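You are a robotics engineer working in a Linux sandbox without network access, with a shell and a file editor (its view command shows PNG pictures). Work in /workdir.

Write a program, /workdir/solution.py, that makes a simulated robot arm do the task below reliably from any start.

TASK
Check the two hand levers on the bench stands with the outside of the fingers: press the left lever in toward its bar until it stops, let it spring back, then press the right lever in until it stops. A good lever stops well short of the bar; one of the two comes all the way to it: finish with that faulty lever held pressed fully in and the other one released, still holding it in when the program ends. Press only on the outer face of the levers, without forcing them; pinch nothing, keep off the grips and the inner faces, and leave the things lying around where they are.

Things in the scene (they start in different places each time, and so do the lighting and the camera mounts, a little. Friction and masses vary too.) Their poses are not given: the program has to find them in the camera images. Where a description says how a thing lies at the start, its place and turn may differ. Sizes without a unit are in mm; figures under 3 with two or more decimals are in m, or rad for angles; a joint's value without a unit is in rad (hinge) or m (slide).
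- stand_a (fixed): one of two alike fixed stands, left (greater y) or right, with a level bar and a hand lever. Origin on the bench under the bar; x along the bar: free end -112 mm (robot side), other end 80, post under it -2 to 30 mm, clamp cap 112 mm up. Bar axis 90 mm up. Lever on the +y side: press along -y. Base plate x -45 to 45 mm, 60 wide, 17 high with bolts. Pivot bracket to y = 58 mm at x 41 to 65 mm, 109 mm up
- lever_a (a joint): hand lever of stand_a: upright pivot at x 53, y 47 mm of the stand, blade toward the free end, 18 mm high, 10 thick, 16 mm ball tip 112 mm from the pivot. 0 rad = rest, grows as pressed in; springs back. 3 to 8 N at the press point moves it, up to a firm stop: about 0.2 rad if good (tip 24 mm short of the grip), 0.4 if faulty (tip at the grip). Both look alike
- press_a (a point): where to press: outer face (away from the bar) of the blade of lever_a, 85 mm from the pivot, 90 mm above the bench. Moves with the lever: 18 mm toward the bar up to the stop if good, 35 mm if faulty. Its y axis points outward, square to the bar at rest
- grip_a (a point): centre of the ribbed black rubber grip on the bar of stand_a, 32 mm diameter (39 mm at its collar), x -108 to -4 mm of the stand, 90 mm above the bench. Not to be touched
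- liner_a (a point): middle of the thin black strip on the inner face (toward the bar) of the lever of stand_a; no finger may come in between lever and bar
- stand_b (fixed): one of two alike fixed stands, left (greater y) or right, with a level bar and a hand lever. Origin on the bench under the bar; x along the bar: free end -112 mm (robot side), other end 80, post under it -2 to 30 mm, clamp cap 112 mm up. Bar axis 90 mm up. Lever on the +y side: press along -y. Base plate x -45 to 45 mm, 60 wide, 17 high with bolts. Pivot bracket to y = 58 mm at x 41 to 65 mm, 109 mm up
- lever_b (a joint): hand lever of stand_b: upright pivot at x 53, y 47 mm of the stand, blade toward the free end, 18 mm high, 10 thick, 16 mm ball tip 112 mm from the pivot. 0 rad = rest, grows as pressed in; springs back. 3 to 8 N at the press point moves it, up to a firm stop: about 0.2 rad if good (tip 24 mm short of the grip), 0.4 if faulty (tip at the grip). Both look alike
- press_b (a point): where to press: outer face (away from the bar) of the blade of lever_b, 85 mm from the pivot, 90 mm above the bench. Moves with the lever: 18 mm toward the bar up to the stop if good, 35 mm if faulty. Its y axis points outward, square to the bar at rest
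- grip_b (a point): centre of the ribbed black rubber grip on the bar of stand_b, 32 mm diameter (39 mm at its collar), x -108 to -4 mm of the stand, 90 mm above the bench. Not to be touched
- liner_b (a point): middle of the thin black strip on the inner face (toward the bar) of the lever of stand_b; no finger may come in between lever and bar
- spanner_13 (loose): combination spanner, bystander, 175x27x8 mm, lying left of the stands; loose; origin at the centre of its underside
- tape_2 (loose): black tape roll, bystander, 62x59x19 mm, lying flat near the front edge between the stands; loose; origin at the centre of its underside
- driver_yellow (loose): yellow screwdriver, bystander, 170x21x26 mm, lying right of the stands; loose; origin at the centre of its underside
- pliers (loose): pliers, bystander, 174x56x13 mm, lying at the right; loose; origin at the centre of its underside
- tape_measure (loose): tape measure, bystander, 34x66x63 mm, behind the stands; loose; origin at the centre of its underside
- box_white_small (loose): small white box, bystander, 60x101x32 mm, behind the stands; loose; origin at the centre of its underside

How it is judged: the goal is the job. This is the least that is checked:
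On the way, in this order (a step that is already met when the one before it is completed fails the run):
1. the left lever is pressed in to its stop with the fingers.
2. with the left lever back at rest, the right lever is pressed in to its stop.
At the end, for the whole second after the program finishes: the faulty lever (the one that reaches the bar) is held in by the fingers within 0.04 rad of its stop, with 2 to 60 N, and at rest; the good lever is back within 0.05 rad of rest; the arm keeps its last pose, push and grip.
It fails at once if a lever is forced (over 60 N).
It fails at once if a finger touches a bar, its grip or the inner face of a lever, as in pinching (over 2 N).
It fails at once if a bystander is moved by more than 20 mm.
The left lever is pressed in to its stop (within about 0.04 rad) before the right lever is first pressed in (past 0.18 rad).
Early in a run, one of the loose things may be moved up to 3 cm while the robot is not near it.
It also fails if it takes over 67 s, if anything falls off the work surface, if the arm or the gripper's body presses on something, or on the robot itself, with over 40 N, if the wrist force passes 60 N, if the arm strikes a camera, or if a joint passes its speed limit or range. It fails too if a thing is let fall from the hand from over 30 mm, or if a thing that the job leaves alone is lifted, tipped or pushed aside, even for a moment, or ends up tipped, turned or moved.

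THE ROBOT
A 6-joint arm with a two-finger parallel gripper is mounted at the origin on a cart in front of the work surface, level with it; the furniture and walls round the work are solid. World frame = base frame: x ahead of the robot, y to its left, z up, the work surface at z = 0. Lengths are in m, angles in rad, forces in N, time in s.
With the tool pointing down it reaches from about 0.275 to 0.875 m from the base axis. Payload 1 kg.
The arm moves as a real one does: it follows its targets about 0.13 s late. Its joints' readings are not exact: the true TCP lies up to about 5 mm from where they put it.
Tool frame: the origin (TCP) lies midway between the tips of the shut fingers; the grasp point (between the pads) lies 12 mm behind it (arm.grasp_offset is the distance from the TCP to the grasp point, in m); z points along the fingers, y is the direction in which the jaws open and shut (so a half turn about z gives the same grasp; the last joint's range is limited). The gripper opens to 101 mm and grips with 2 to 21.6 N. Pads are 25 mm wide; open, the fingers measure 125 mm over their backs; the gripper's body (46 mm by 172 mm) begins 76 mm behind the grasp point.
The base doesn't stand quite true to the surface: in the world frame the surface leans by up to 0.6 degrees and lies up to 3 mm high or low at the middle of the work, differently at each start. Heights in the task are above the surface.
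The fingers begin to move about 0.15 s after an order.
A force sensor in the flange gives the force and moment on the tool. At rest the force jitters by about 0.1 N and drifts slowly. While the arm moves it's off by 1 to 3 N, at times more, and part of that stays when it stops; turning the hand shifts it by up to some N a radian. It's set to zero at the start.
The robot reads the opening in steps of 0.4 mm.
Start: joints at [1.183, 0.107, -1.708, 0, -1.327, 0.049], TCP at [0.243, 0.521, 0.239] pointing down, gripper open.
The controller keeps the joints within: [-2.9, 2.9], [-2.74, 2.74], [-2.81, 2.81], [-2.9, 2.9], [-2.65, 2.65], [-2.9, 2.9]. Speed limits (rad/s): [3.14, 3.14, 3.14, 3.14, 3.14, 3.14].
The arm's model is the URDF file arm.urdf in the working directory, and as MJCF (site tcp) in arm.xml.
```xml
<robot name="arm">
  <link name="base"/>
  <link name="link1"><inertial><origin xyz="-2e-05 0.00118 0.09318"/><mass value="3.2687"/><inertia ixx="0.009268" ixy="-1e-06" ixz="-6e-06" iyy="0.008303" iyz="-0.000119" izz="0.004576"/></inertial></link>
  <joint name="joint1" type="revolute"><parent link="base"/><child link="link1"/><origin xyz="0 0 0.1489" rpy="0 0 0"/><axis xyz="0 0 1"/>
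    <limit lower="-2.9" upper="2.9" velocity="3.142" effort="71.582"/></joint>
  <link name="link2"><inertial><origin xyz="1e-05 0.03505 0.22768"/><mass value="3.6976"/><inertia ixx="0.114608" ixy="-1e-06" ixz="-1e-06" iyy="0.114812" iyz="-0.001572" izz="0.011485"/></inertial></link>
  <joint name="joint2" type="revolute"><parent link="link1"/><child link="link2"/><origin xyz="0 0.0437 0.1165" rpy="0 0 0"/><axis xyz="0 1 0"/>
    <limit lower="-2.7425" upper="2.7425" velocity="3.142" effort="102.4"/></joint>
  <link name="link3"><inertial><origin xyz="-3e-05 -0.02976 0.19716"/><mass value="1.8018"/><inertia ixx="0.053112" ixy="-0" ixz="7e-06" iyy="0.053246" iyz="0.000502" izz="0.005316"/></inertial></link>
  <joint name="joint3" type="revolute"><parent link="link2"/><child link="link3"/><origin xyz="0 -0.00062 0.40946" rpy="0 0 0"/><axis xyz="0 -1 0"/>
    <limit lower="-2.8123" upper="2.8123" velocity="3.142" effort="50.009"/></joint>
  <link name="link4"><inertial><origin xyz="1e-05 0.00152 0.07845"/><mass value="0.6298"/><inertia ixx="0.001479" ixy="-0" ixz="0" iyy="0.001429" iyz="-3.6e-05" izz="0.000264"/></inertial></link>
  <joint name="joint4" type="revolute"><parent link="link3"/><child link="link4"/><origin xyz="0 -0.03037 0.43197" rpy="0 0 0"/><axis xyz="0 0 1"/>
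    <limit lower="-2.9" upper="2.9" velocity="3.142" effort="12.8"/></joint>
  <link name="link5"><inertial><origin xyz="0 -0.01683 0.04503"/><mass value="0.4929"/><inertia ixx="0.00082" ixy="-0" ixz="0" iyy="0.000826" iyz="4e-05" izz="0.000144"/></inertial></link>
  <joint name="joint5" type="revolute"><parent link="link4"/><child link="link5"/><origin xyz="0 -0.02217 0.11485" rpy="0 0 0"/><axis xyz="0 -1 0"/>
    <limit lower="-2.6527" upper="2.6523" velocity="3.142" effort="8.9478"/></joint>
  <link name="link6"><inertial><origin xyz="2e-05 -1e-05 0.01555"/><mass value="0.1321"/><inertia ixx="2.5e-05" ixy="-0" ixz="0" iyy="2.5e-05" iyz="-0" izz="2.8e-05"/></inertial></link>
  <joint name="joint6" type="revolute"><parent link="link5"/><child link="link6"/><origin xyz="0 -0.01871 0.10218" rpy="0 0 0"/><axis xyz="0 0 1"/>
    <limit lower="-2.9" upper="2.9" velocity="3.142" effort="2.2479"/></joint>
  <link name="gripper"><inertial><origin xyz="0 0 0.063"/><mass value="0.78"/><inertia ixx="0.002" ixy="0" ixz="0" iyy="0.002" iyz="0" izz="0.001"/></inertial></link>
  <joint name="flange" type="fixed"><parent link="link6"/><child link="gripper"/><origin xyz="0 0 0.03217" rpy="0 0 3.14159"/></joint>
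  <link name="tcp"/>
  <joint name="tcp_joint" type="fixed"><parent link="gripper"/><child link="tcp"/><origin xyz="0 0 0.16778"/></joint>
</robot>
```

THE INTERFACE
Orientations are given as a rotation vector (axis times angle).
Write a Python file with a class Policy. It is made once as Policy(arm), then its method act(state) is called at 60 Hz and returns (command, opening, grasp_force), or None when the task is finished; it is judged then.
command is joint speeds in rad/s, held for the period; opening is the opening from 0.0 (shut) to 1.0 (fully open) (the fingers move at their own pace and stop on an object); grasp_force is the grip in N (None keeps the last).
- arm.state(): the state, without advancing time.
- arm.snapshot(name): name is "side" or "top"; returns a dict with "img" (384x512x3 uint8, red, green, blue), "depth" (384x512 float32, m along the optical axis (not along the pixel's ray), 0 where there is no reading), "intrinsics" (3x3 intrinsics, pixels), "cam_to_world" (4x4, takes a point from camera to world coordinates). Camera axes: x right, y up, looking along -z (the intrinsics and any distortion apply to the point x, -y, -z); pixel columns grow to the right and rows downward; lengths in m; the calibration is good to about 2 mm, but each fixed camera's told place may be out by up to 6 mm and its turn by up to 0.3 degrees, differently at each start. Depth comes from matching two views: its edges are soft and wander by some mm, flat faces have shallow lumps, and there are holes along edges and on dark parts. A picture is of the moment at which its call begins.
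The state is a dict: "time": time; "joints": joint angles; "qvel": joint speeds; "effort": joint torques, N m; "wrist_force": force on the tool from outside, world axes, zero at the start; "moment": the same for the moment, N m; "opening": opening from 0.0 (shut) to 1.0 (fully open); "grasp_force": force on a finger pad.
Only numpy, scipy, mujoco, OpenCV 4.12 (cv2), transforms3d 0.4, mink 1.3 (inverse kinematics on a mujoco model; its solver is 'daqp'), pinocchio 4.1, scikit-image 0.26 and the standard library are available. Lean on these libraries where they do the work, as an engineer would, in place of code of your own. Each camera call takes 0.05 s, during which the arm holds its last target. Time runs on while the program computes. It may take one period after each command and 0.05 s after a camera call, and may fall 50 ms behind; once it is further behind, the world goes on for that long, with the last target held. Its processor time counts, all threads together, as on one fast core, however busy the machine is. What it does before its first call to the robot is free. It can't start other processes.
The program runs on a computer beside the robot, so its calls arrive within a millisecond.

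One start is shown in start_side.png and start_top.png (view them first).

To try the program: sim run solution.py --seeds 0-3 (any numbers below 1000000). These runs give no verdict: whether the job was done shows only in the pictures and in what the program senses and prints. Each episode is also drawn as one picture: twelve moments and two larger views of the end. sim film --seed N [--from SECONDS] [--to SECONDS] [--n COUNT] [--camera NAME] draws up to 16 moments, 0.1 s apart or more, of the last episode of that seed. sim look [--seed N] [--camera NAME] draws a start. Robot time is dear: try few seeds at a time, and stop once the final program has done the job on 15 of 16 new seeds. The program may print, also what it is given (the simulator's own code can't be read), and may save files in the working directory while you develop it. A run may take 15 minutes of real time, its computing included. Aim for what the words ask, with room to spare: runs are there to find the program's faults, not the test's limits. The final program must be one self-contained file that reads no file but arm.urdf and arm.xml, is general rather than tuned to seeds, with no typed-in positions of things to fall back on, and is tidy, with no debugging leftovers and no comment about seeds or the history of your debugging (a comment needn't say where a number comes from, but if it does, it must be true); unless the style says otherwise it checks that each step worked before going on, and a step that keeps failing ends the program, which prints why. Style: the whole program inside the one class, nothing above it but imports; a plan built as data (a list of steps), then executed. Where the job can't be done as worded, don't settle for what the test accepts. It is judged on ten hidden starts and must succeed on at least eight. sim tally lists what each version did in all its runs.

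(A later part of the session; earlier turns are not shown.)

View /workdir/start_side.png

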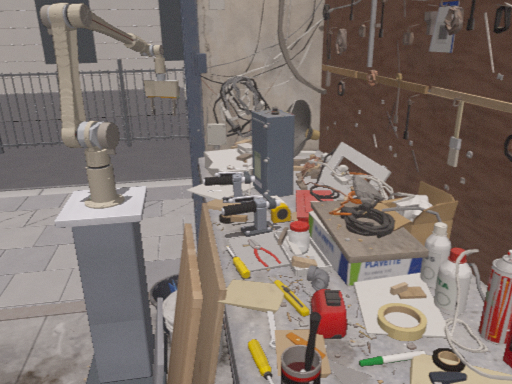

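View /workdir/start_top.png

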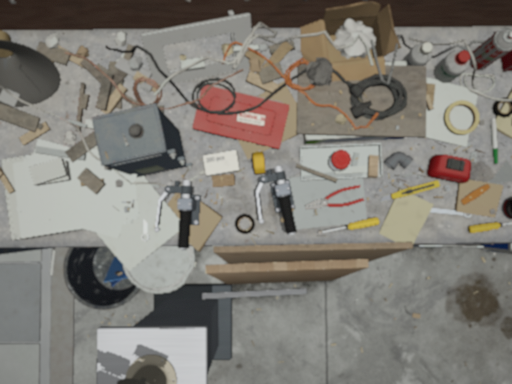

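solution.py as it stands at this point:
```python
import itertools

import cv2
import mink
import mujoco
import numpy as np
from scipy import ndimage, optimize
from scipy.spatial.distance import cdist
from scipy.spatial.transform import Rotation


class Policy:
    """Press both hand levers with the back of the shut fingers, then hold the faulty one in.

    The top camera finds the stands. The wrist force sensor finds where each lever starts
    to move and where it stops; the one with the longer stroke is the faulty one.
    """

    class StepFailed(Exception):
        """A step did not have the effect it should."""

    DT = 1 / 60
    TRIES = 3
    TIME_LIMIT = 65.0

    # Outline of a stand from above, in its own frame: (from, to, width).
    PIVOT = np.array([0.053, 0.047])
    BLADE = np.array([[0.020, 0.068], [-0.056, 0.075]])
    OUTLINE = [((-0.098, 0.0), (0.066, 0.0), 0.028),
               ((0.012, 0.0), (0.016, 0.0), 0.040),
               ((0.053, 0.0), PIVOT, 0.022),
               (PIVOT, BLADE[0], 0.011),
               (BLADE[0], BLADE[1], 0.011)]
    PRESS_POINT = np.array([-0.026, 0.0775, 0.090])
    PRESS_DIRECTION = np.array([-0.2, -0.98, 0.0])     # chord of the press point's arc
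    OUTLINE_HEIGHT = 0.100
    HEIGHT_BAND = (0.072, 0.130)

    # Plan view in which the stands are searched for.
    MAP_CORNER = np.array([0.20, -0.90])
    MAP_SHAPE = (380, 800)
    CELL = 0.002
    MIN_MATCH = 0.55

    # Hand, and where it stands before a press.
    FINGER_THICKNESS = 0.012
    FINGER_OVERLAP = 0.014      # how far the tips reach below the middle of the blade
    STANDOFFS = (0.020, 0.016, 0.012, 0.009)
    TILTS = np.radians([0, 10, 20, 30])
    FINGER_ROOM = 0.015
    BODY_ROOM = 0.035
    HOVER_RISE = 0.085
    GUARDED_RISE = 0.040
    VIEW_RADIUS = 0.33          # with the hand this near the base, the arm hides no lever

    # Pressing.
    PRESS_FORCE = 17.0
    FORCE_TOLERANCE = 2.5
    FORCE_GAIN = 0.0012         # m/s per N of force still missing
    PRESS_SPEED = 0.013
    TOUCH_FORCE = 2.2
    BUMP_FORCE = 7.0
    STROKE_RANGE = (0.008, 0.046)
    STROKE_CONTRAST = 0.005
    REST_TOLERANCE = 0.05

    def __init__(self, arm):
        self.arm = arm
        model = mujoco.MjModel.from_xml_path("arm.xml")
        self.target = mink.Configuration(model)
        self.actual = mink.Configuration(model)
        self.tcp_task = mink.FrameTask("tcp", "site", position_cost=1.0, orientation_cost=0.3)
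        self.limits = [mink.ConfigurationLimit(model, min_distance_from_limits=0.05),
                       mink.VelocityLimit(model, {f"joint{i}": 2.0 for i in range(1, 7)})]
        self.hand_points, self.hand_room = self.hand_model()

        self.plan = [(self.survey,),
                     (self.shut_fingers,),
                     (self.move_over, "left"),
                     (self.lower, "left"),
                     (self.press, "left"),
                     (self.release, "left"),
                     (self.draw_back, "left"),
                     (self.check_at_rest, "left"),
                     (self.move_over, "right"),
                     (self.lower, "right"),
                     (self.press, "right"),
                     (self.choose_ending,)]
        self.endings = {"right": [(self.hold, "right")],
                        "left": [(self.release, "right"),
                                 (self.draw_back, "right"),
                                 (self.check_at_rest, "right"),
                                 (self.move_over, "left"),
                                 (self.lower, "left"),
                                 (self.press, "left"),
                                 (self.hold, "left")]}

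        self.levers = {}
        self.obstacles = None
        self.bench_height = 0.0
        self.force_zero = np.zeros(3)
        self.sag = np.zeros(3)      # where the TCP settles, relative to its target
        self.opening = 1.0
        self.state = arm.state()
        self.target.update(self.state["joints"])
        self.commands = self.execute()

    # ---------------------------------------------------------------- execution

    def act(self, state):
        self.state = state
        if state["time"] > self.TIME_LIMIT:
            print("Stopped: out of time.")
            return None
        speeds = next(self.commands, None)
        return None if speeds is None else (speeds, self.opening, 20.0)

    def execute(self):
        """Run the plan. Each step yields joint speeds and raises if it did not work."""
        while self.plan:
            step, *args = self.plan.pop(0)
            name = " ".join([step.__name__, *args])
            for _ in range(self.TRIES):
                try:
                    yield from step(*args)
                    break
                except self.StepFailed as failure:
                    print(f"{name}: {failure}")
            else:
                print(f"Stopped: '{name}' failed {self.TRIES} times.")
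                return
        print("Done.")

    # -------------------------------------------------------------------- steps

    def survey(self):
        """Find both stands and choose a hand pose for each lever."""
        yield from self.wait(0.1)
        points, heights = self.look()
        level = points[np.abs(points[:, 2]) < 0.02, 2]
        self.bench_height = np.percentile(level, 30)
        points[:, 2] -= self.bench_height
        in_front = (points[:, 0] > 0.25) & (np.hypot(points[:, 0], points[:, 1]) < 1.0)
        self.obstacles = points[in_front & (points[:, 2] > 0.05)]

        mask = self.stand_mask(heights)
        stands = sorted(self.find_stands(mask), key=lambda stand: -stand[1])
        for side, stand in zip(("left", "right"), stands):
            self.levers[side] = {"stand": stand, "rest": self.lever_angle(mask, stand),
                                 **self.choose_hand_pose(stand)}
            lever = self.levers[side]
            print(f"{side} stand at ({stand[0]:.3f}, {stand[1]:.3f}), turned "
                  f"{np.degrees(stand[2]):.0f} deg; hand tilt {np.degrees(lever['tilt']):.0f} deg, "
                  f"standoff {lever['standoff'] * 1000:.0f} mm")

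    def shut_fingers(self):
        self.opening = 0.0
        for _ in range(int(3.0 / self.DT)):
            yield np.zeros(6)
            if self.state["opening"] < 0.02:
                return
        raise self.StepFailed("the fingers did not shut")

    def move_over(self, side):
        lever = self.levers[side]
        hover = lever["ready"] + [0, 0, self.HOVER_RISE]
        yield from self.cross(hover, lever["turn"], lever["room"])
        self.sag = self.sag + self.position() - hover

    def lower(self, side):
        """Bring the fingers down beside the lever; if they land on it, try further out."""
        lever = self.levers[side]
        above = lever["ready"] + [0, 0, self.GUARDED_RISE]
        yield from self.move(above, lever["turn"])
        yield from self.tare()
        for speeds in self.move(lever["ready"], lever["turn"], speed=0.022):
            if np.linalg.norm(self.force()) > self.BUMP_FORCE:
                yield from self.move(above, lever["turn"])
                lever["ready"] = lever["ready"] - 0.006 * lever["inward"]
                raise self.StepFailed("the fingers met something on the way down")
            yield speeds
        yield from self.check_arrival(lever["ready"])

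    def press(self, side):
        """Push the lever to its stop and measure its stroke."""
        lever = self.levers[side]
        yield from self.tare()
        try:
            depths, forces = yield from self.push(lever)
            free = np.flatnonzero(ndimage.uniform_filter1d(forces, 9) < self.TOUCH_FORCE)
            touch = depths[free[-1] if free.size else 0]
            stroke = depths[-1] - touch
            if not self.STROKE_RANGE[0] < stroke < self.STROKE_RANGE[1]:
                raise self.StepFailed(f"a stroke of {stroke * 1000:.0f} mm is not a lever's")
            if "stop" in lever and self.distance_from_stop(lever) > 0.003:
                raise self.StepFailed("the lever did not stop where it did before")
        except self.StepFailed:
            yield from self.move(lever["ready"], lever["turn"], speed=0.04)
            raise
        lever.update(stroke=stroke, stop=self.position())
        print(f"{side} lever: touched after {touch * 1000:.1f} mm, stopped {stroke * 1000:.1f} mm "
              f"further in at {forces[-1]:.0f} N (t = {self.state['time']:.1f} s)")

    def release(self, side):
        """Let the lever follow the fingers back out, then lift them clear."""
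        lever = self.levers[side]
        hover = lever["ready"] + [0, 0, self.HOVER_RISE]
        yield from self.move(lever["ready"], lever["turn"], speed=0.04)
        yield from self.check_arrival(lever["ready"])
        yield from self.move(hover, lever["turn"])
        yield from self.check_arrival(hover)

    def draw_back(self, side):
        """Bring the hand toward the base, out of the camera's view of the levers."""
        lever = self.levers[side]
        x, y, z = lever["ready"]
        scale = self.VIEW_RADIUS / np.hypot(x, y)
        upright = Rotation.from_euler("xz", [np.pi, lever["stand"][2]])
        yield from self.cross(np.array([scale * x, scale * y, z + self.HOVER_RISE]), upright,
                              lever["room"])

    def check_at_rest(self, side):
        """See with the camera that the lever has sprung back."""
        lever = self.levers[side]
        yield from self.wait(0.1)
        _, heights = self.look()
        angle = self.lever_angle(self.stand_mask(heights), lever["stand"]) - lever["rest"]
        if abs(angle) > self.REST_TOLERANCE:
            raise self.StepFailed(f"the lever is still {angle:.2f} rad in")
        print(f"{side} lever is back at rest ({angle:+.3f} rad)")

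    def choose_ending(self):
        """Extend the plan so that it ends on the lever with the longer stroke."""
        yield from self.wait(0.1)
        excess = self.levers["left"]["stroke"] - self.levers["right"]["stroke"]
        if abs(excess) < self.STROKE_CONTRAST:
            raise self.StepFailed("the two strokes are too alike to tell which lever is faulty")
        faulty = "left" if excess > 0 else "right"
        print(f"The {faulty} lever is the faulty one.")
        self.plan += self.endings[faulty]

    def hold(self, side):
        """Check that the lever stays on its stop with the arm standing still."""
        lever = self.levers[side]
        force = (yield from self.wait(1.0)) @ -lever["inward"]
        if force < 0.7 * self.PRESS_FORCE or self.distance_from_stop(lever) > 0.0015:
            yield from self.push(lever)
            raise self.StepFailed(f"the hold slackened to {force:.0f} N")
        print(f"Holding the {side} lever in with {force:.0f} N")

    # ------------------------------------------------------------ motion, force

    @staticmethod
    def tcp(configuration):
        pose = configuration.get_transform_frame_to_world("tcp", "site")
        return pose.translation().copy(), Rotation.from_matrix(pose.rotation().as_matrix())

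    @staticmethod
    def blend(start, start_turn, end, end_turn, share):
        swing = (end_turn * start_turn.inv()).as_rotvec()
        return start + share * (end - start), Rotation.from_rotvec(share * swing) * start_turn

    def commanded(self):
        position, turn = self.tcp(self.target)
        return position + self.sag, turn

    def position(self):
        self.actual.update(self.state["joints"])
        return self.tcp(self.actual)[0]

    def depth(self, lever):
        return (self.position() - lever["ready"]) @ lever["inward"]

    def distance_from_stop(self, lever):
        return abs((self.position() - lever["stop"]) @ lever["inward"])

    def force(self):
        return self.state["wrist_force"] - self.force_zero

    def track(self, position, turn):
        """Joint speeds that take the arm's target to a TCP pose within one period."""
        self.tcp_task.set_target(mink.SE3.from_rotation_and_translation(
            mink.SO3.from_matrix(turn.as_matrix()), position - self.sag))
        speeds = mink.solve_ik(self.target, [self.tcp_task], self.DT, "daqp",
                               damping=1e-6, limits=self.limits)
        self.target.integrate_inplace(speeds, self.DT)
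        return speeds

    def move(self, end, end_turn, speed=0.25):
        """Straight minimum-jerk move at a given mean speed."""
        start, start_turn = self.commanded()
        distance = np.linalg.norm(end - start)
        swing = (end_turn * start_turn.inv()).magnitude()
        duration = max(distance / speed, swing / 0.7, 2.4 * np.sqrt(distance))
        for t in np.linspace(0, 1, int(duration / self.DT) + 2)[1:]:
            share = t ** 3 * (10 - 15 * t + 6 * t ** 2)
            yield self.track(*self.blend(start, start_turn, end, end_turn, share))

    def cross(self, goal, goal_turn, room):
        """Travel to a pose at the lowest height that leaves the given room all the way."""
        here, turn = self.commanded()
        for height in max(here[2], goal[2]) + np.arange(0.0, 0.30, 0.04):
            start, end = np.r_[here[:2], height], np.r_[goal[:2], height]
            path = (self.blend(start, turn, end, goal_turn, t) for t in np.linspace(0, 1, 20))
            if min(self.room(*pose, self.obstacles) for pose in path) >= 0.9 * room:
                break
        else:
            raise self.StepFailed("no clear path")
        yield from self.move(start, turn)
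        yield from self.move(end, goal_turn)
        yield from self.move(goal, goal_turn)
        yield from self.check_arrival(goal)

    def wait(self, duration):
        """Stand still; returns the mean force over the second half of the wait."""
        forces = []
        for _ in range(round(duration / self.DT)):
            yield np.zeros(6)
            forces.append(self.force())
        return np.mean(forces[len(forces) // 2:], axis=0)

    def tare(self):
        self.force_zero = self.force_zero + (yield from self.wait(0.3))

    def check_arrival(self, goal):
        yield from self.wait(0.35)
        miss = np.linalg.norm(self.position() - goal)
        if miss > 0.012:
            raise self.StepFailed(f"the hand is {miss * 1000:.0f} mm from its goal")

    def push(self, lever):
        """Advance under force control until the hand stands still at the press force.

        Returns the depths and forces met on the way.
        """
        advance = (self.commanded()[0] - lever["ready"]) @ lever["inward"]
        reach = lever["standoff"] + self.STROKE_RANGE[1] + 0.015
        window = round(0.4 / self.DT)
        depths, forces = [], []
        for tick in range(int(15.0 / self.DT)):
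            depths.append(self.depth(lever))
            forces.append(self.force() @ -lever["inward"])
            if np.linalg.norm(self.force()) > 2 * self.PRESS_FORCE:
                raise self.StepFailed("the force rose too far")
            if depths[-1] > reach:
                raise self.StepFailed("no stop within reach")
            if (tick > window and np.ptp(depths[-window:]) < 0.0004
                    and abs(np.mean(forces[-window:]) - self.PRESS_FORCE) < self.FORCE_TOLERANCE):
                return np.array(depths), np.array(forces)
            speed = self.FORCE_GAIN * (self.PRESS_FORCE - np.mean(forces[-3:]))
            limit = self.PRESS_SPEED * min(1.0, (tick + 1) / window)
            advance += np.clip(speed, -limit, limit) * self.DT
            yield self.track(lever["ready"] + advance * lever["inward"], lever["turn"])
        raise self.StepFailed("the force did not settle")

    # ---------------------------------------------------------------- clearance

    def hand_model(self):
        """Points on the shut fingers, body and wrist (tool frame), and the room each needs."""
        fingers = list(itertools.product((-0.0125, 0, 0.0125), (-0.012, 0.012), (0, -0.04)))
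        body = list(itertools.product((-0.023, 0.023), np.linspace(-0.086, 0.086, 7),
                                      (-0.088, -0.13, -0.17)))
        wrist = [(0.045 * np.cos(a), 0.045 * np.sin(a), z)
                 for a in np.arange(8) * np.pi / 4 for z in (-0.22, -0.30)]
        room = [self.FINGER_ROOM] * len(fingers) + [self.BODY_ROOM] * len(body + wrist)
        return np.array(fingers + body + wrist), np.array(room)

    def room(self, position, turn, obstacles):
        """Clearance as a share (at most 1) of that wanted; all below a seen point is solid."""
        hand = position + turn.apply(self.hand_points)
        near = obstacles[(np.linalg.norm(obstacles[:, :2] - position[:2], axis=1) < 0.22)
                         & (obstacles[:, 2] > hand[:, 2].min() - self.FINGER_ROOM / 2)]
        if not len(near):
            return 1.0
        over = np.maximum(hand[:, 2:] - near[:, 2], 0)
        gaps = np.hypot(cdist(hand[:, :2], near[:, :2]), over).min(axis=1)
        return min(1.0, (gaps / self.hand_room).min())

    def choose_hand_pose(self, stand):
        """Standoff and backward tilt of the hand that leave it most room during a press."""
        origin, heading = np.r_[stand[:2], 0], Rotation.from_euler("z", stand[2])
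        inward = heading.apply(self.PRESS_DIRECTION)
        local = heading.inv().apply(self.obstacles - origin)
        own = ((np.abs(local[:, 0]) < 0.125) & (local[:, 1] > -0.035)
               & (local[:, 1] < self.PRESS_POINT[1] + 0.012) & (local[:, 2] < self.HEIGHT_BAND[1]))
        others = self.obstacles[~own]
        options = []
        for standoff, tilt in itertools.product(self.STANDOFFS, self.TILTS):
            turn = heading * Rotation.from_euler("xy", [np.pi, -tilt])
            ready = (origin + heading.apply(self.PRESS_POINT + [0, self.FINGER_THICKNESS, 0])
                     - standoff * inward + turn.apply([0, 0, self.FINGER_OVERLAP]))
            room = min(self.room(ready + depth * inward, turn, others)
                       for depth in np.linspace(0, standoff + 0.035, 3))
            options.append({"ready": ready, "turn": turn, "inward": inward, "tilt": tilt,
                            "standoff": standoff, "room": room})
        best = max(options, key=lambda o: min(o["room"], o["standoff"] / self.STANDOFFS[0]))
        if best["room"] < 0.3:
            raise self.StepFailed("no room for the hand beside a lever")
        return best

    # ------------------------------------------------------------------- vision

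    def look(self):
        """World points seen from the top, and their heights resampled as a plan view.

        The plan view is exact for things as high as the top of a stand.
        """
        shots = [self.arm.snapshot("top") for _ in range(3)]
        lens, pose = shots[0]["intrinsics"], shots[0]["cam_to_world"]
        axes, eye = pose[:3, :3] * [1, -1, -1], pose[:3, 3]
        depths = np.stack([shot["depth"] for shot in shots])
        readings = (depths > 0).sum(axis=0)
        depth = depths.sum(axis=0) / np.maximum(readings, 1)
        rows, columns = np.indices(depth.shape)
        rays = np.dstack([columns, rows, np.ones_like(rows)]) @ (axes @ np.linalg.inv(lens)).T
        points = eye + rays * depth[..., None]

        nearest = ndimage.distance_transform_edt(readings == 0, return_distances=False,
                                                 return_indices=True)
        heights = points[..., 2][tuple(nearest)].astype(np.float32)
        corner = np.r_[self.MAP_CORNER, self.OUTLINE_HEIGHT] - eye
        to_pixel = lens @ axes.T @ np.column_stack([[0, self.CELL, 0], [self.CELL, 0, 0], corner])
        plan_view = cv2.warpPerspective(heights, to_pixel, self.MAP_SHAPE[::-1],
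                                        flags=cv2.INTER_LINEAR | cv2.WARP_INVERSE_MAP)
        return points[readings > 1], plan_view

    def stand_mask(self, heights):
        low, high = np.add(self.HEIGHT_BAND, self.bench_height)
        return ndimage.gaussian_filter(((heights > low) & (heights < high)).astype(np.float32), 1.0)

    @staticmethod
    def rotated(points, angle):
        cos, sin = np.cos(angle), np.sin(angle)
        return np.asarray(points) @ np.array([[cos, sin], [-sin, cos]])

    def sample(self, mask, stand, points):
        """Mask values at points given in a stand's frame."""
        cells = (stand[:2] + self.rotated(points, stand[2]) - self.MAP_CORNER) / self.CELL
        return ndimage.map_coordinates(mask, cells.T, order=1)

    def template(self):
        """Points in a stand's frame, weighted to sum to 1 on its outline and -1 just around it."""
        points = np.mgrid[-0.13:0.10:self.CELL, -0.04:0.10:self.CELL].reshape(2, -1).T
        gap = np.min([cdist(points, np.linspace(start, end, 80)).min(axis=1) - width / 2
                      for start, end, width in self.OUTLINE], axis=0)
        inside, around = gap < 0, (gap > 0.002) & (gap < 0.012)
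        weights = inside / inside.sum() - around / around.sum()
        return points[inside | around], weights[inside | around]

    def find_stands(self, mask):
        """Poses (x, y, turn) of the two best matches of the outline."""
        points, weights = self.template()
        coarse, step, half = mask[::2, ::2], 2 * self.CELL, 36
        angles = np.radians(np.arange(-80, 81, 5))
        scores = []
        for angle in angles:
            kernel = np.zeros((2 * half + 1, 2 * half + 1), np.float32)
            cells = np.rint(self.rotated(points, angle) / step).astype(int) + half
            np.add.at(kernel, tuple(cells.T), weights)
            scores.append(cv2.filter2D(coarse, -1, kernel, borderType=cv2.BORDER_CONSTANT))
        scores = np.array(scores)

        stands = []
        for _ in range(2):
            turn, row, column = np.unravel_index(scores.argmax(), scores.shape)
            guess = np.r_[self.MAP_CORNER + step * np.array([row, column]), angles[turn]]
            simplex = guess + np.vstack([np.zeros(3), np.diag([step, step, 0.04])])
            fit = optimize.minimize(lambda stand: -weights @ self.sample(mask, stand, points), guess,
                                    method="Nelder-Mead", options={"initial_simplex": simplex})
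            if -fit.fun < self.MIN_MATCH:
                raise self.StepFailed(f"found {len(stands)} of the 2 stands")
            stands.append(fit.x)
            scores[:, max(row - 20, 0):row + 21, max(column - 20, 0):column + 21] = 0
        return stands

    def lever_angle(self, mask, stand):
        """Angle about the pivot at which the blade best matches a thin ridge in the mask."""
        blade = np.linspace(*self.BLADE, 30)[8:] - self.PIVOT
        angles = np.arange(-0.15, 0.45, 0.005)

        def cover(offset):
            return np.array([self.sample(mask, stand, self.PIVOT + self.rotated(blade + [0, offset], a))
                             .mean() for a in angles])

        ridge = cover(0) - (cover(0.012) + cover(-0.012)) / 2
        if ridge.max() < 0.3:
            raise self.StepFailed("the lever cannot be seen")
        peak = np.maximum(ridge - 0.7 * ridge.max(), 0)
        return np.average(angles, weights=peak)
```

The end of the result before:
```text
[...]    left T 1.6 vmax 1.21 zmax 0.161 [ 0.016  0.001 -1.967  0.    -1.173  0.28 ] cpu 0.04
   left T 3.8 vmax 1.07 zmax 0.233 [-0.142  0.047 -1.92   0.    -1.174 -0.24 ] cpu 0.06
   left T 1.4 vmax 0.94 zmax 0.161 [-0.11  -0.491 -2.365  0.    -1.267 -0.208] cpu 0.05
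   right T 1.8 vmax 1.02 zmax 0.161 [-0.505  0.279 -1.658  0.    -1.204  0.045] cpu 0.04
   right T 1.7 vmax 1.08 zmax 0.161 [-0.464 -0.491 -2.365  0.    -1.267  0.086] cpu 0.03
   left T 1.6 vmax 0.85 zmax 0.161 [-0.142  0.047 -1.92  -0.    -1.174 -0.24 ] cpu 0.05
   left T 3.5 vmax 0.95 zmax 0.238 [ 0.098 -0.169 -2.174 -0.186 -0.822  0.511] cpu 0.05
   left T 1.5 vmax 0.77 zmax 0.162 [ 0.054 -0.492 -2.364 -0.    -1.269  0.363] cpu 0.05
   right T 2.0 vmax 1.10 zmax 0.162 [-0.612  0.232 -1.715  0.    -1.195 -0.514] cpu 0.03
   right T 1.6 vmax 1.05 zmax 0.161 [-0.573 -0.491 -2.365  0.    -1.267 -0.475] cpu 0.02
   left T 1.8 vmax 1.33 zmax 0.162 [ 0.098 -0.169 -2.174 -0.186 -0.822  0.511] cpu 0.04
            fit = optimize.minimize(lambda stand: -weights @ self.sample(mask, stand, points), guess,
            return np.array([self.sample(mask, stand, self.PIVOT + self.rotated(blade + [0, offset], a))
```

```bash
cd /workdir; python3 - <<'E'
s=open('solution.py').read()
def r(a,b):
    global s
    assert s.count(a)==1,a
    s=s.replace(a,b)
r("""points), guess,
                                    method="Nelder-Mead", options={"initial_simplex": simplex})""","""points),
                                    guess, method="Nelder-Mead",
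                                    options={"initial_simplex": simplex})""")
r("""            return np.array([self.sample(mask, stand, self.PIVOT + self.rotated(blade + [0, offset], a))
                             .mean() for a in angles])""","""            lines = (self.PIVOT + self.rotated(blade + [0, offset], angle) for angle in angles)
            return np.array([self.sample(mask, stand, line).mean() for line in lines])""")
open('solution.py','w').write(s)
E
python3 dev/offline.py | grep -cE 'ERR'; sim run solution.py --seeds 100-105
```

```text
0
seed 100: ran (28.57 s, 0.69 s of it while the program computed)
  peaks (forces smoothed over 0.04 s; joint_speed as a share of its limit): {'wrist_N': 16.38, 'joint_speed': 0.34}
  printed:
    left stand at (0.494, -0.112), turned 4 deg; hand tilt 20 deg, standoff 16 mm
    right stand at (0.538, -0.396), turned -0 deg; hand tilt 0 deg, standoff 20 mm
    left lever: touched after 11.1 mm, stopped 18.1 mm further in at 15 N (t = 11.9 s)
    left lever is back at rest (+0.004 rad)
    right lever: touched after 16.1 mm, stopped 31.2 mm further in at 15 N (t = 26.2 s)
    The right lever is the faulty one.
    Holding the right lever in with 15 N
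    Done.
seed 101: ran (47.53 s, 0.68 s of it while the program computed)
  peaks (forces smoothed over 0.04 s; joint_speed as a share of its limit): {'wrist_N': 17.19, 'joint_speed': 0.37}
  printed:
    left stand at (0.515, -0.155), turned -19 deg; hand tilt 20 deg, standoff 20 mm
    right stand at (0.478, -0.488), turned -9 deg; hand tilt 0 deg, standoff 20 mm
    left lever: touched after 25.2 mm, stopped 31.1 mm further in at 15 N (t = 14.4 s)
    left lever is back at rest (+0.008 rad)
    right lever: touched after 26.8 mm, stopped 17.1 mm further in at 15 N (t = 29.7 s)
    The left lever is the faulty one.
    right lever is back at rest (-0.011 rad)
    left lever: touched after 25.1 mm, stopped 30.9 mm further in at 15 N (t = 45.2 s)
    Holding the left lever in with 16 N
    Done.
seed 102: ran (32.34 s, 0.66 s of it while the program computed)
  peaks (forces smoothed over 0.04 s; joint_speed as a share of its limit): {'wrist_N': 16.2, 'joint_speed': 0.35}
  printed:
    left stand at (0.610, -0.236), turned 1 deg; hand tilt 30 deg, standoff 20 mm
    right stand at (0.474, -0.368), turned -7 deg; hand tilt 0 deg, standoff 20 mm
    left lever: touched after 27.4 mm, stopped 17.3 mm further in at 15 N (t = 14.2 s)
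    left lever is back at rest (-0.008 rad)
    right lever: touched after 30.4 mm, stopped 28.3 mm further in at 15 N (t = 29.9 s)
    The right lever is the faulty one.
    Holding the right lever in with 15 N
    Done.
seed 103: ran (49.85 s, 0.63 s of it while the program computed)
  peaks (forces smoothed over 0.04 s; joint_speed as a share of its limit): {'wrist_N': 17.46, 'joint_speed': 0.34}
  printed:
    left stand at (0.522, -0.208), turned 1 deg; hand tilt 0 deg, standoff 20 mm
    right stand at (0.526, -0.418), turned 10 deg; hand tilt 0 deg, standoff 20 mm
    left lever: touched after 35.9 mm, stopped 30.8 mm further in at 15 N (t = 15.5 s)
    left lever is back at rest (+0.010 rad)
    right lever: touched after 35.1 mm, stopped 16.7 mm further in at 15 N (t = 31.1 s)
    The left lever is the faulty one.
    right lever is back at rest (+0.000 rad)
    left lever: touched after 35.8 mm, stopped 30.6 mm further in at 15 N (t = 47.5 s)
    Holding the left lever in with 15 N
    Done.
seed 104: ran (31.01 s, 0.57 s of it while the program computed)
  peaks (forces smoothed over 0.04 s; joint_speed as a share of its limit): {'wrist_N': 16.34, 'joint_speed': 0.33}
  printed:
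    left stand at (0.491, -0.119), turned -9 deg; hand tilt 0 deg, standoff 20 mm
    right stand at (0.503, -0.378), turned 2 deg; hand tilt 0 deg, standoff 20 mm
    left lever: touched after 24.3 mm, stopped 19.0 mm further in at 15 N (t = 13.2 s)
    left lever is back at rest (-0.002 rad)
    right lever: touched after 25.7 mm, stopped 32.3 mm further in at 15 N (t = 28.6 s)
    The right lever is the faulty one.
    Holding the right lever in with 15 N
    Done.
seed 105: ran (7.13 s, 0.53 s of it while the program computed)
  peaks (forces smoothed over 0.04 s; joint_speed as a share of its limit): {'wrist_N': 1.09, 'joint_speed': 0.34}
  printed:
    left stand at (0.492, -0.133), turned 2 deg; hand tilt 0 deg, standoff 20 mm
    right stand at (0.508, -0.340), turned 16 deg; hand tilt 0 deg, standoff 20 mm
    move_over left: the hand is 15 mm from its goal
    move_over left: the hand is 14 mm from its goal
    move_over left: the hand is 14 mm from its goal
    Stopped: 'move_over left' failed 3 times.
seed 100 drawn, picture: /workdir/pics/film_18_100.png
seed 101 drawn, picture: /workdir/pics/film_18_101.png
seed 102 drawn, picture: /workdir/pics/film_18_102.png
seed 103 drawn, picture: /workdir/pics/film_18_103.png
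seed 104 drawn, picture: /workdir/pics/film_18_104.png
seed 105 drawn, picture: /workdir/pics/film_18_105.png
6 run
```

```bash
cd /workdir; sed 's/^class Policy:/class Base:/' solution.py > dev/sag.py; cat >> dev/sag.py <<'E'


class Policy(Base):
    n=0
    def act(s,st):
        np.set_printoptions(precision=4,suppress=True,linewidth=200)
        r=super().act(st)
        if s.n%25==0 or s.n<10: print('%.2f'%st['time'],st['joints'],st['joints']-s.target.q,(s.position()-s.tcp(s.target)[0])*1000,st['effort'].round(1))
        s.n+=1
        return r
E
sim run dev/sag.py --seeds 105
```

View /workdir/pics/film_18_105.png

View /workdir/pics/film_18_102.png

```text
seed 105: ran (7.13 s, 0.53 s of it while the program computed)
  peaks (forces smoothed over 0.04 s; joint_speed as a share of its limit): {'wrist_N': 1.09, 'joint_speed': 0.34}
  printed:
    0.00 [ 1.183   0.1163 -1.722   0.0026 -1.3268  0.049 ] [0. 0. 0. 0. 0. 0.] [0. 0. 0.] [ -0.2 -16.4  13.7  -0.5  -0.    0. ]
    0.02 [ 1.183   0.1165 -1.7223  0.0027 -1.3269  0.049 ] [-0.      0.0002 -0.0003  0.0001 -0.0001 -0.    ] [-0.0735 -0.1375 -0.2836] [ -0.1 -16.5  13.6  -0.6  -0.1  -0. ]
    0.03 [ 1.183   0.1168 -1.7226  0.0028 -1.327   0.049 ] [-0.      0.0005 -0.0006  0.0001 -0.0001 -0.    ] [-0.1635 -0.2938 -0.5975] [ -0.1 -16.4  13.6  -0.6  -0.   -0. ]
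    0.05 [ 1.1831  0.1169 -1.7228  0.0029 -1.3271  0.049 ] [ 0.0001  0.0006 -0.0008  0.0003 -0.0002 -0.0001] [-0.28   -0.3871 -0.7991] [ -0.1 -16.5  13.7  -0.7  -0.1  -0. ]
    0.07 [ 1.1831  0.117  -1.7229  0.0029 -1.3271  0.049 ] [ 0.0001  0.0007 -0.0009  0.0003 -0.0002 -0.    ] [-0.336  -0.4295 -0.8834] [ -0.2 -16.5  13.6  -0.4  -0.1  -0. ]
    0.08 [ 1.1831  0.117  -1.7229  0.0029 -1.3271  0.049 ] [ 0.0001  0.0007 -0.0009  0.0003 -0.0002 -0.    ] [-0.3196 -0.4167 -0.8554] [ -0.2 -16.4  13.7  -0.6  -0.    0.1]
    left stand at (0.492, -0.133), turned 2 deg; hand tilt 0 deg, standoff 20 mm
    right stand at (0.508, -0.340), turned 16 deg; hand tilt 0 deg, standoff 20 mm
    0.10 [ 1.1831  0.1168 -1.7227  0.0029 -1.327   0.049 ] [ 0.0001  0.0005 -0.0008  0.0003 -0.0002 -0.    ] [-0.266  -0.3414 -0.6933] [ -0.1 -16.4  13.6  -0.8  -0.2   0. ]
    0.80 [ 1.1831  0.1167 -1.7225  0.0028 -1.3269  0.049 ] [ 0.      0.0004 -0.0005  0.0002 -0.0001 -0.    ] [-0.1672 -0.216  -0.4655] [ -0.1 -16.5  13.6  -0.5  -0.1   0.1]
    0.82 [ 1.183   0.1166 -1.7223  0.0027 -1.3269  0.049 ] [ 0.      0.0003 -0.0003  0.0001 -0.0001 -0.    ] [-0.0973 -0.1667 -0.3274] [ -0.2 -16.4  13.6  -0.7  -0.1  -0. ]
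    0.83 [ 1.183   0.1164 -1.7221  0.0027 -1.3269  0.049 ] [ 0.      0.0001 -0.0002  0.0001 -0.0001  0.    ] [-0.072  -0.0745 -0.1477] [ -0.  -16.4  13.6  -0.6  -0.   -0. ]
    1.10 [ 1.1831  0.1163 -1.722   0.0027 -1.3269  0.049 ] [ 0.     -0.      0.      0.0001 -0.     -0.    ] [-0.04    0.0171  0.0169] [ -0.1 -16.5  13.8  -0.7  -0.1   0.1]
    1.52 [ 1.1831  0.1165 -1.7222  0.0027 -1.3269  0.049 ] [ 0.0001  0.0002 -0.0003  0.0001 -0.0001 -0.    ] [-0.1043 -0.1156 -0.2696] [ -0.  -16.3  13.7  -0.6  -0.    0. ]
    1.93 [ 1.1828  0.116  -1.7228  0.0028 -1.3266  0.0492] [ 0.0059  0.0077  0.0079  0.0002 -0.0007 -0.0029] [-1.9363  4.2469 -0.2298] [ -1.1 -19.2  14.2  -0.7  -0.1  -0. ]
    2.35 [ 1.1267  0.0384 -1.7815  0.0001 -1.3214  0.074 ] [ 0.0502  0.0433  0.067  -0.0015 -0.0027 -0.0161] [-10.3713  37.5823  12.2232] [ -1.7 -17.   12.3  -0.8   0.    0.1]
    2.77 [ 0.9036 -0.1519 -1.9611 -0.0022 -1.3229  0.1101] [ 0.1213  0.0502  0.069  -0.0012  0.0051  0.0041] [-18.9311  61.5639  13.5929] [ -1.8 -10.7  13.   -0.8  -0.1  -0. ]
    3.18 [ 0.4948 -0.281  -2.0687 -0.0049 -1.3343  0.0593] [ 0.1435 -0.0189  0.0107 -0.0028 -0.0038  0.0301] [-17.1356  58.1443  13.8324] [-0.6 -6.4 13.4 -0.7 -0.  -0. ]
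    3.60 [ 0.1373 -0.2267 -2.0268 -0.0053 -1.3187 -0.0079] [ 0.0682 -0.0445 -0.0138 -0.0047 -0.0067  0.0101] [-7.5106 28.7506 12.8267] [ 0.6 -7.7 14.7 -0.4  0.1 -0. ]
    4.02 [ 0.012  -0.1668 -1.9764 -0.0031 -1.3081 -0.0224] [ 0.0048 -0.0157  0.0093 -0.0031 -0.0012  0.0007] [ 4.409   1.4028 12.479 ] [-0.  -9.5 14.5 -0.3  0.2 -0.1]
    4.43 [ 0.008  -0.1457 -1.9942 -0.0026 -1.2646 -0.0231] [ 0.0008 -0.0329  0.0463 -0.0026 -0.0507  0.    ] [ 8.7953 -0.3088 39.6044] [-0.8 -7.6 11.9 -0.4  0.2 -0. ]
    4.85 [ 0.0075 -0.1041 -2.0438 -0.0025 -1.1778 -0.0231] [ 0.0003 -0.0095  0.0155 -0.0025 -0.0009 -0.    ] [ 8.5339 -0.5062 12.4818] [ -0.8 -10.8  13.1  -0.5   0.1  -0.1]
    move_over left: the hand is 15 mm from its goal
    5.27 [ 0.0071 -0.104  -2.0445 -0.0024 -1.1771 -0.0231] [-0.     -0.0094  0.0149 -0.0024 -0.0003 -0.    ] [ 8.4049 -0.6283 12.1217] [ -0.7 -11.6  12.7  -0.7   0.1   0. ]
    move_over left: the hand is 14 mm from its goal
    5.68 [ 0.0072 -0.1039 -2.0448 -0.0026 -1.177  -0.0231] [-0.     -0.0094  0.0145 -0.0026 -0.0002  0.    ] [ 8.2325 -0.6624 11.8953] [ -0.7 -11.7  12.5  -0.6   0.1  -0. ]
    move_over left: the hand is 14 mm from its goal
    Stopped: 'move_over left' failed 3 times.
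seed 105 drawn, picture: /workdir/pics/film_19_105.png
1 run
```

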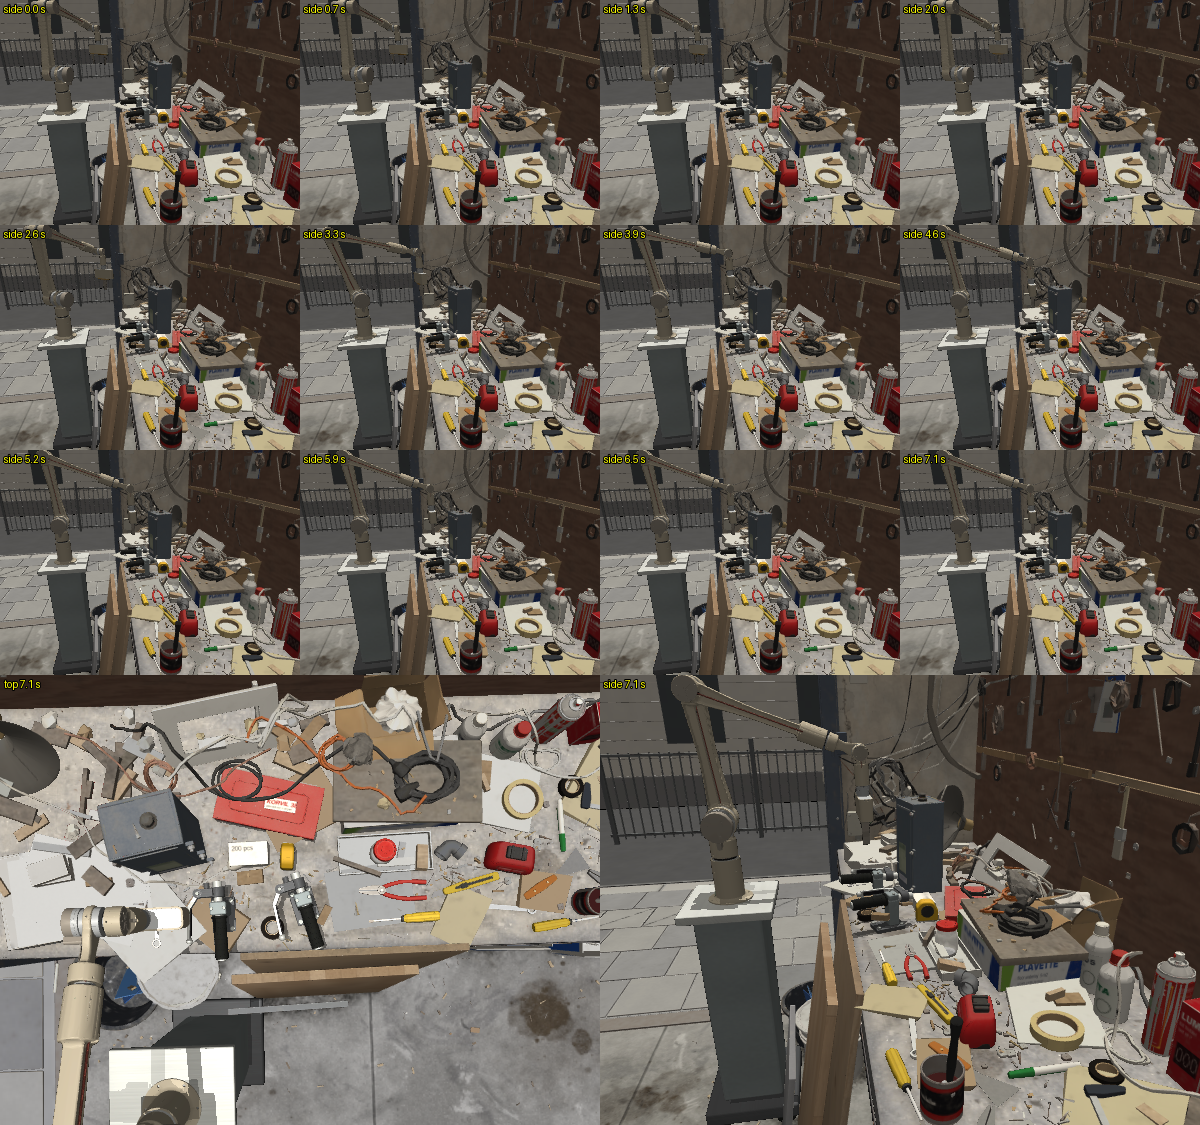

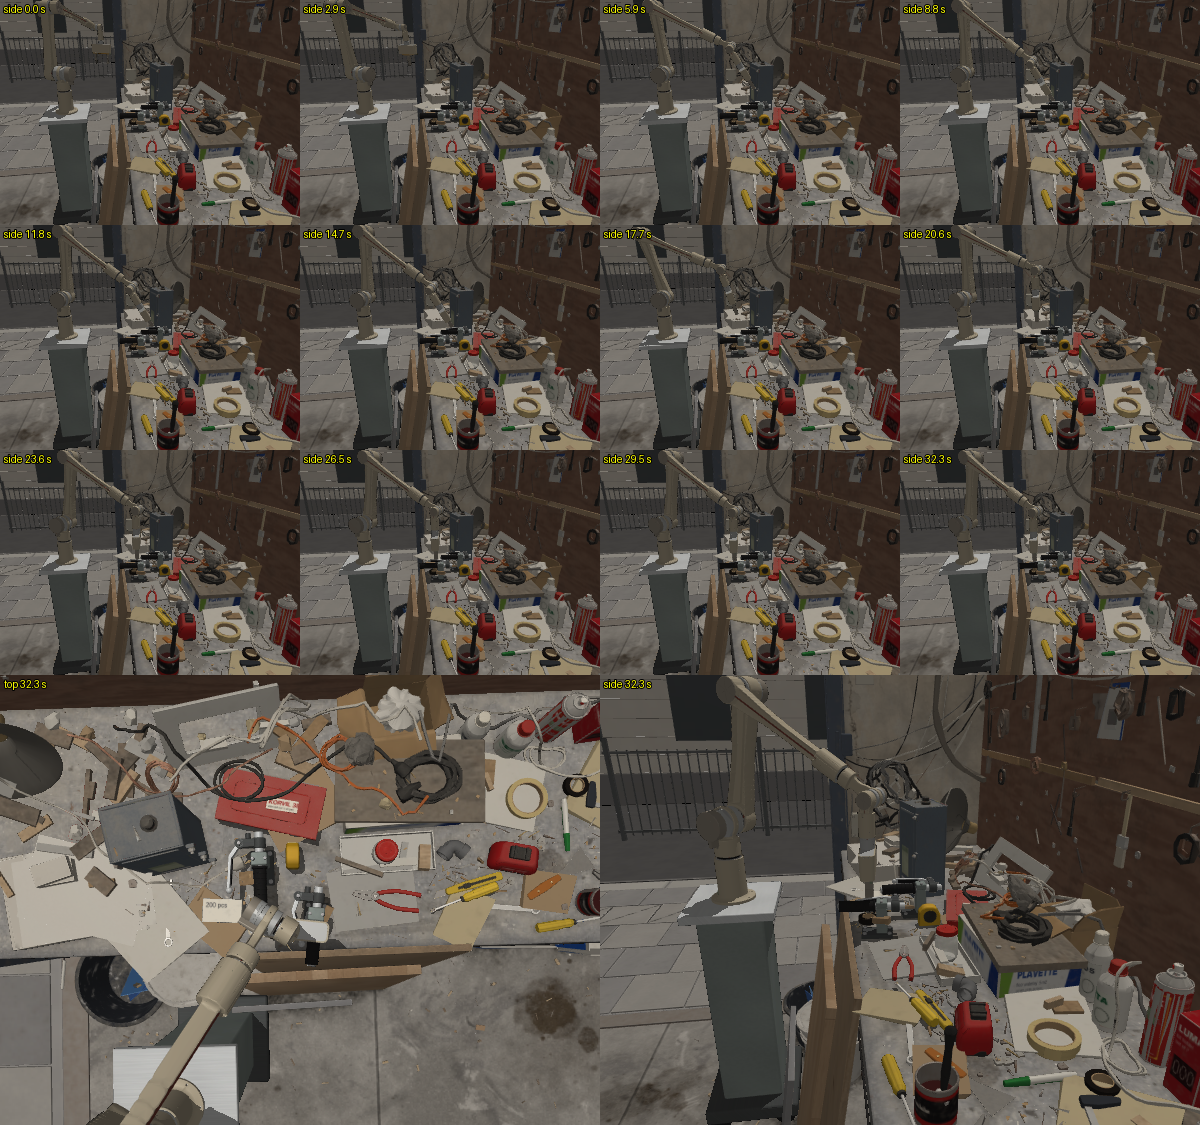

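```bash
cd /workdir; python3 - <<'E'
s=open('solution.py').read()
def r(a,b,n=1):
    global s
    assert s.count(a)==n,a
    s=s.replace(a,b)
r("        self.sag = np.zeros(3)      # where the TCP settles, relative to its target\n","")
r("        self.sag = self.sag + self.position() - hover\n","")
r("""    def commanded(self):
        position, turn = self.tcp(self.target)
        return position + self.sag, turn

""","")
r("self.commanded()","self.tcp(self.target)",3)
r("position - self.sag","position")
r("""        yield from self.move(goal, goal_turn)
        yield from self.check_arrival(goal)
""","""        yield from self.move(goal, goal_turn)
        yield from self.wait(0.35)
        # The joints can rest off the controller's target, so take up their readings afresh.
        self.target.update(self.state["joints"])
        if np.linalg.norm(self.position() - goal) > self.ARRIVAL_TOLERANCE / 2:
            yield from self.move(goal, goal_turn)
            yield from self.check_arrival(goal)
""")
r("miss > 0.012","miss > self.ARRIVAL_TOLERANCE")
r("    TIME_LIMIT = 65.0\n","    TIME_LIMIT = 65.0\n    ARRIVAL_TOLERANCE = 0.008\n")
open('solution.py','w').write(s)
E
python3 dev/offline.py | grep -cE 'ERR'; sim run solution.py --seeds 105; sim run solution.py --seeds 200-204
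```

```text
0
seed 105: ran (32.38 s, 0.53 s of it while the program computed)
  peaks (forces smoothed over 0.04 s; joint_speed as a share of its limit): {'wrist_N': 17.54, 'joint_speed': 0.34}
  printed:
    left stand at (0.492, -0.133), turned 2 deg; hand tilt 0 deg, standoff 20 mm
    right stand at (0.508, -0.340), turned 16 deg; hand tilt 0 deg, standoff 20 mm
    left lever: touched after 36.0 mm, stopped 16.1 mm further in at 15 N (t = 14.4 s)
    left lever is back at rest (+0.009 rad)
    right lever: touched after 31.9 mm, stopped 28.1 mm further in at 15 N (t = 30.0 s)
    The right lever is the faulty one.
    Holding the right lever in with 15 N
    Done.
seed 105 drawn, picture: /workdir/pics/film_20_105.png
1 run
seed 200: ran (30.35 s, 0.37 s of it while the program computed)
  peaks (forces smoothed over 0.04 s; joint_speed as a share of its limit): {'wrist_N': 18.33, 'joint_speed': 0.37}
  printed:
    left stand at (0.455, -0.199), turned 2 deg; hand tilt 0 deg, standoff 20 mm
    right stand at (0.494, -0.423), turned 16 deg; hand tilt 0 deg, standoff 20 mm
    left lever: touched after 19.9 mm, stopped 18.2 mm further in at 15 N (t = 13.3 s)
    left lever is back at rest (+0.001 rad)
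    right lever: touched after 19.5 mm, stopped 32.3 mm further in at 15 N (t = 27.9 s)
    The right lever is the faulty one.
    Holding the right lever in with 15 N
    Done.
seed 201: ran (32.13 s, 0.52 s of it while the program computed)
  peaks (forces smoothed over 0.04 s; joint_speed as a share of its limit): {'wrist_N': 17.9, 'joint_speed': 0.37}
  printed:
    left stand at (0.537, -0.177), turned 2 deg; hand tilt 0 deg, standoff 20 mm
    right stand at (0.514, -0.391), turned 21 deg; hand tilt 0 deg, standoff 20 mm
    left lever: touched after 28.1 mm, stopped 17.3 mm further in at 15 N (t = 14.2 s)
    left lever is back at rest (-0.008 rad)
    right lever: touched after 26.8 mm, stopped 30.2 mm further in at 15 N (t = 29.7 s)
    The right lever is the faulty one.
    Holding the right lever in with 15 N
    Done.
seed 202: ran (30.15 s, 0.45 s of it while the program computed)
  peaks (forces smoothed over 0.04 s; joint_speed as a share of its limit): {'wrist_N': 16.88, 'joint_speed': 0.35}
  printed:
    left stand at (0.507, -0.183), turned 13 deg; hand tilt 0 deg, standoff 20 mm
    right stand at (0.526, -0.374), turned 4 deg; hand tilt 0 deg, standoff 20 mm
    left lever: touched after 21.7 mm, stopped 16.8 mm further in at 15 N (t = 12.9 s)
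    left lever is back at rest (+0.001 rad)
    right lever: touched after 22.9 mm, stopped 29.0 mm further in at 15 N (t = 27.8 s)
    The right lever is the faulty one.
    Holding the right lever in with 15 N
    Done.
seed 203: ran (33.08 s, 0.43 s of it while the program computed)
  peaks (forces smoothed over 0.04 s; joint_speed as a share of its limit): {'wrist_N': 15.89, 'joint_speed': 0.33}
  printed:
    left stand at (0.481, -0.141), turned -24 deg; hand tilt 10 deg, standoff 20 mm
    right stand at (0.472, -0.402), turned -11 deg; hand tilt 0 deg, standoff 20 mm
    left lever: touched after 33.4 mm, stopped 19.2 mm further in at 15 N (t = 14.4 s)
    left lever is back at rest (+0.006 rad)
    right lever: touched after 33.0 mm, stopped 32.4 mm further in at 15 N (t = 30.7 s)
    The right lever is the faulty one.
    Holding the right lever in with 15 N
    Done.
seed 204: ran (29.45 s, 0.38 s of it while the program computed)
  peaks (forces smoothed over 0.04 s; joint_speed as a share of its limit): {'wrist_N': 17.68, 'joint_speed': 0.33}
  printed:
    left stand at (0.486, -0.083), turned 15 deg; hand tilt 0 deg, standoff 20 mm
    right stand at (0.520, -0.361), turned 12 deg; hand tilt 0 deg, standoff 20 mm
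    left lever: touched after 19.5 mm, stopped 16.2 mm further in at 15 N (t = 12.6 s)
    left lever is back at rest (-0.014 rad)
    right lever: touched after 20.5 mm, stopped 28.4 mm further in at 15 N (t = 27.1 s)
    The right lever is the faulty one.
    Holding the right lever in with 15 N
    Done.
seed 200 drawn, picture: /workdir/pics/film_25_200.png
seed 201 drawn, picture: /workdir/pics/film_25_201.png
seed 202 drawn, picture: /workdir/pics/film_25_202.png
seed 203 drawn, picture: /workdir/pics/film_25_203.png
seed 204 drawn, picture: /workdir/pics/film_25_204.png
5 run
```

```bash
cd /workdir; sim run solution.py --seeds 205-210 | grep -v drawn
```

```text
seed 205: ran (31.17 s, 0.46 s of it while the program computed)
  peaks (forces smoothed over 0.04 s; joint_speed as a share of its limit): {'wrist_N': 16.43, 'joint_speed': 0.35}
  printed:
    left stand at (0.462, -0.154), turned 0 deg; hand tilt 0 deg, standoff 20 mm
    right stand at (0.470, -0.414), turned -7 deg; hand tilt 0 deg, standoff 20 mm
    left lever: touched after 26.1 mm, stopped 16.9 mm further in at 15 N (t = 13.6 s)
    left lever is back at rest (-0.001 rad)
    right lever: touched after 25.6 mm, stopped 31.0 mm further in at 15 N (t = 28.8 s)
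    The right lever is the faulty one.
    Holding the right lever in with 15 N
    Done.
seed 206: ran (31.72 s, 0.49 s of it while the program computed)
  peaks (forces smoothed over 0.04 s; joint_speed as a share of its limit): {'wrist_N': 17.39, 'joint_speed': 0.35}
  printed:
    left stand at (0.545, -0.213), turned 7 deg; hand tilt 0 deg, standoff 20 mm
    right stand at (0.524, -0.430), turned 10 deg; hand tilt 0 deg, standoff 20 mm
    left lever: touched after 22.6 mm, stopped 17.9 mm further in at 15 N (t = 14.0 s)
    left lever is back at rest (+0.006 rad)
    right lever: touched after 23.4 mm, stopped 30.7 mm further in at 15 N (t = 29.3 s)
    The right lever is the faulty one.
    Holding the right lever in with 15 N
    Done.
seed 207: ran (30.43 s, 0.48 s of it while the program computed)
  peaks (forces smoothed over 0.04 s; joint_speed as a share of its limit): {'wrist_N': 16.54, 'joint_speed': 0.36}
  printed:
    left stand at (0.467, -0.143), turned 12 deg; hand tilt 0 deg, standoff 20 mm
    right stand at (0.469, -0.381), turned 2 deg; hand tilt 0 deg, standoff 20 mm
    left lever: touched after 22.4 mm, stopped 18.4 mm further in at 15 N (t = 13.4 s)
    left lever is back at rest (+0.009 rad)
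    right lever: touched after 20.8 mm, stopped 32.3 mm further in at 15 N (t = 28.0 s)
    The right lever is the faulty one.
    Holding the right lever in with 15 N
    Done.
seed 208: ran (3.33 s, 1.28 s of it while the program computed)
  peaks (forces smoothed over 0.04 s; joint_speed as a share of its limit): {'wrist_N': 0.15, 'joint_speed': 0.0}
  printed:
    survey: no room for the hand beside a lever
    survey: no room for the hand beside a lever
    survey: no room for the hand beside a lever
    Stopped: 'survey' failed 3 times.
seed 209: ran (45.73 s, 0.48 s of it while the program computed)
  peaks (forces smoothed over 0.04 s; joint_speed as a share of its limit): {'wrist_N': 16.1, 'joint_speed': 0.34}
  printed:
    left stand at (0.502, -0.164), turned -0 deg; hand tilt 0 deg, standoff 20 mm
    right stand at (0.498, -0.401), turned -15 deg; hand tilt 0 deg, standoff 20 mm
    left lever: touched after 19.3 mm, stopped 31.2 mm further in at 15 N (t = 14.3 s)
    left lever is back at rest (-0.001 rad)
    right lever: touched after 21.1 mm, stopped 17.2 mm further in at 15 N (t = 28.6 s)
    The left lever is the faulty one.
    right lever is back at rest (+0.007 rad)
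    left lever: touched after 19.3 mm, stopped 31.0 mm further in at 15 N (t = 43.4 s)
    Holding the left lever in with 15 N
    Done.
seed 210: ran (41.45 s, 0.48 s of it while the program computed)
  peaks (forces smoothed over 0.04 s; joint_speed as a share of its limit): {'wrist_N': 18.38, 'joint_speed': 0.44}
  printed:
    left stand at (0.488, -0.097), turned 4 deg; hand tilt 0 deg, standoff 9 mm
    right stand at (0.533, -0.399), turned 24 deg; hand tilt 0 deg, standoff 20 mm
    left lever: touched after 2.2 mm, stopped 31.2 mm further in at 15 N (t = 12.7 s)
    left lever is back at rest (+0.002 rad)
    right lever: touched after 13.7 mm, stopped 17.7 mm further in at 15 N (t = 25.8 s)
    The left lever is the faulty one.
    right lever is back at rest (+0.010 rad)
    left lever: touched after 2.1 mm, stopped 31.0 mm further in at 15 N (t = 39.1 s)
    Holding the left lever in with 15 N
    Done.
6 run
```

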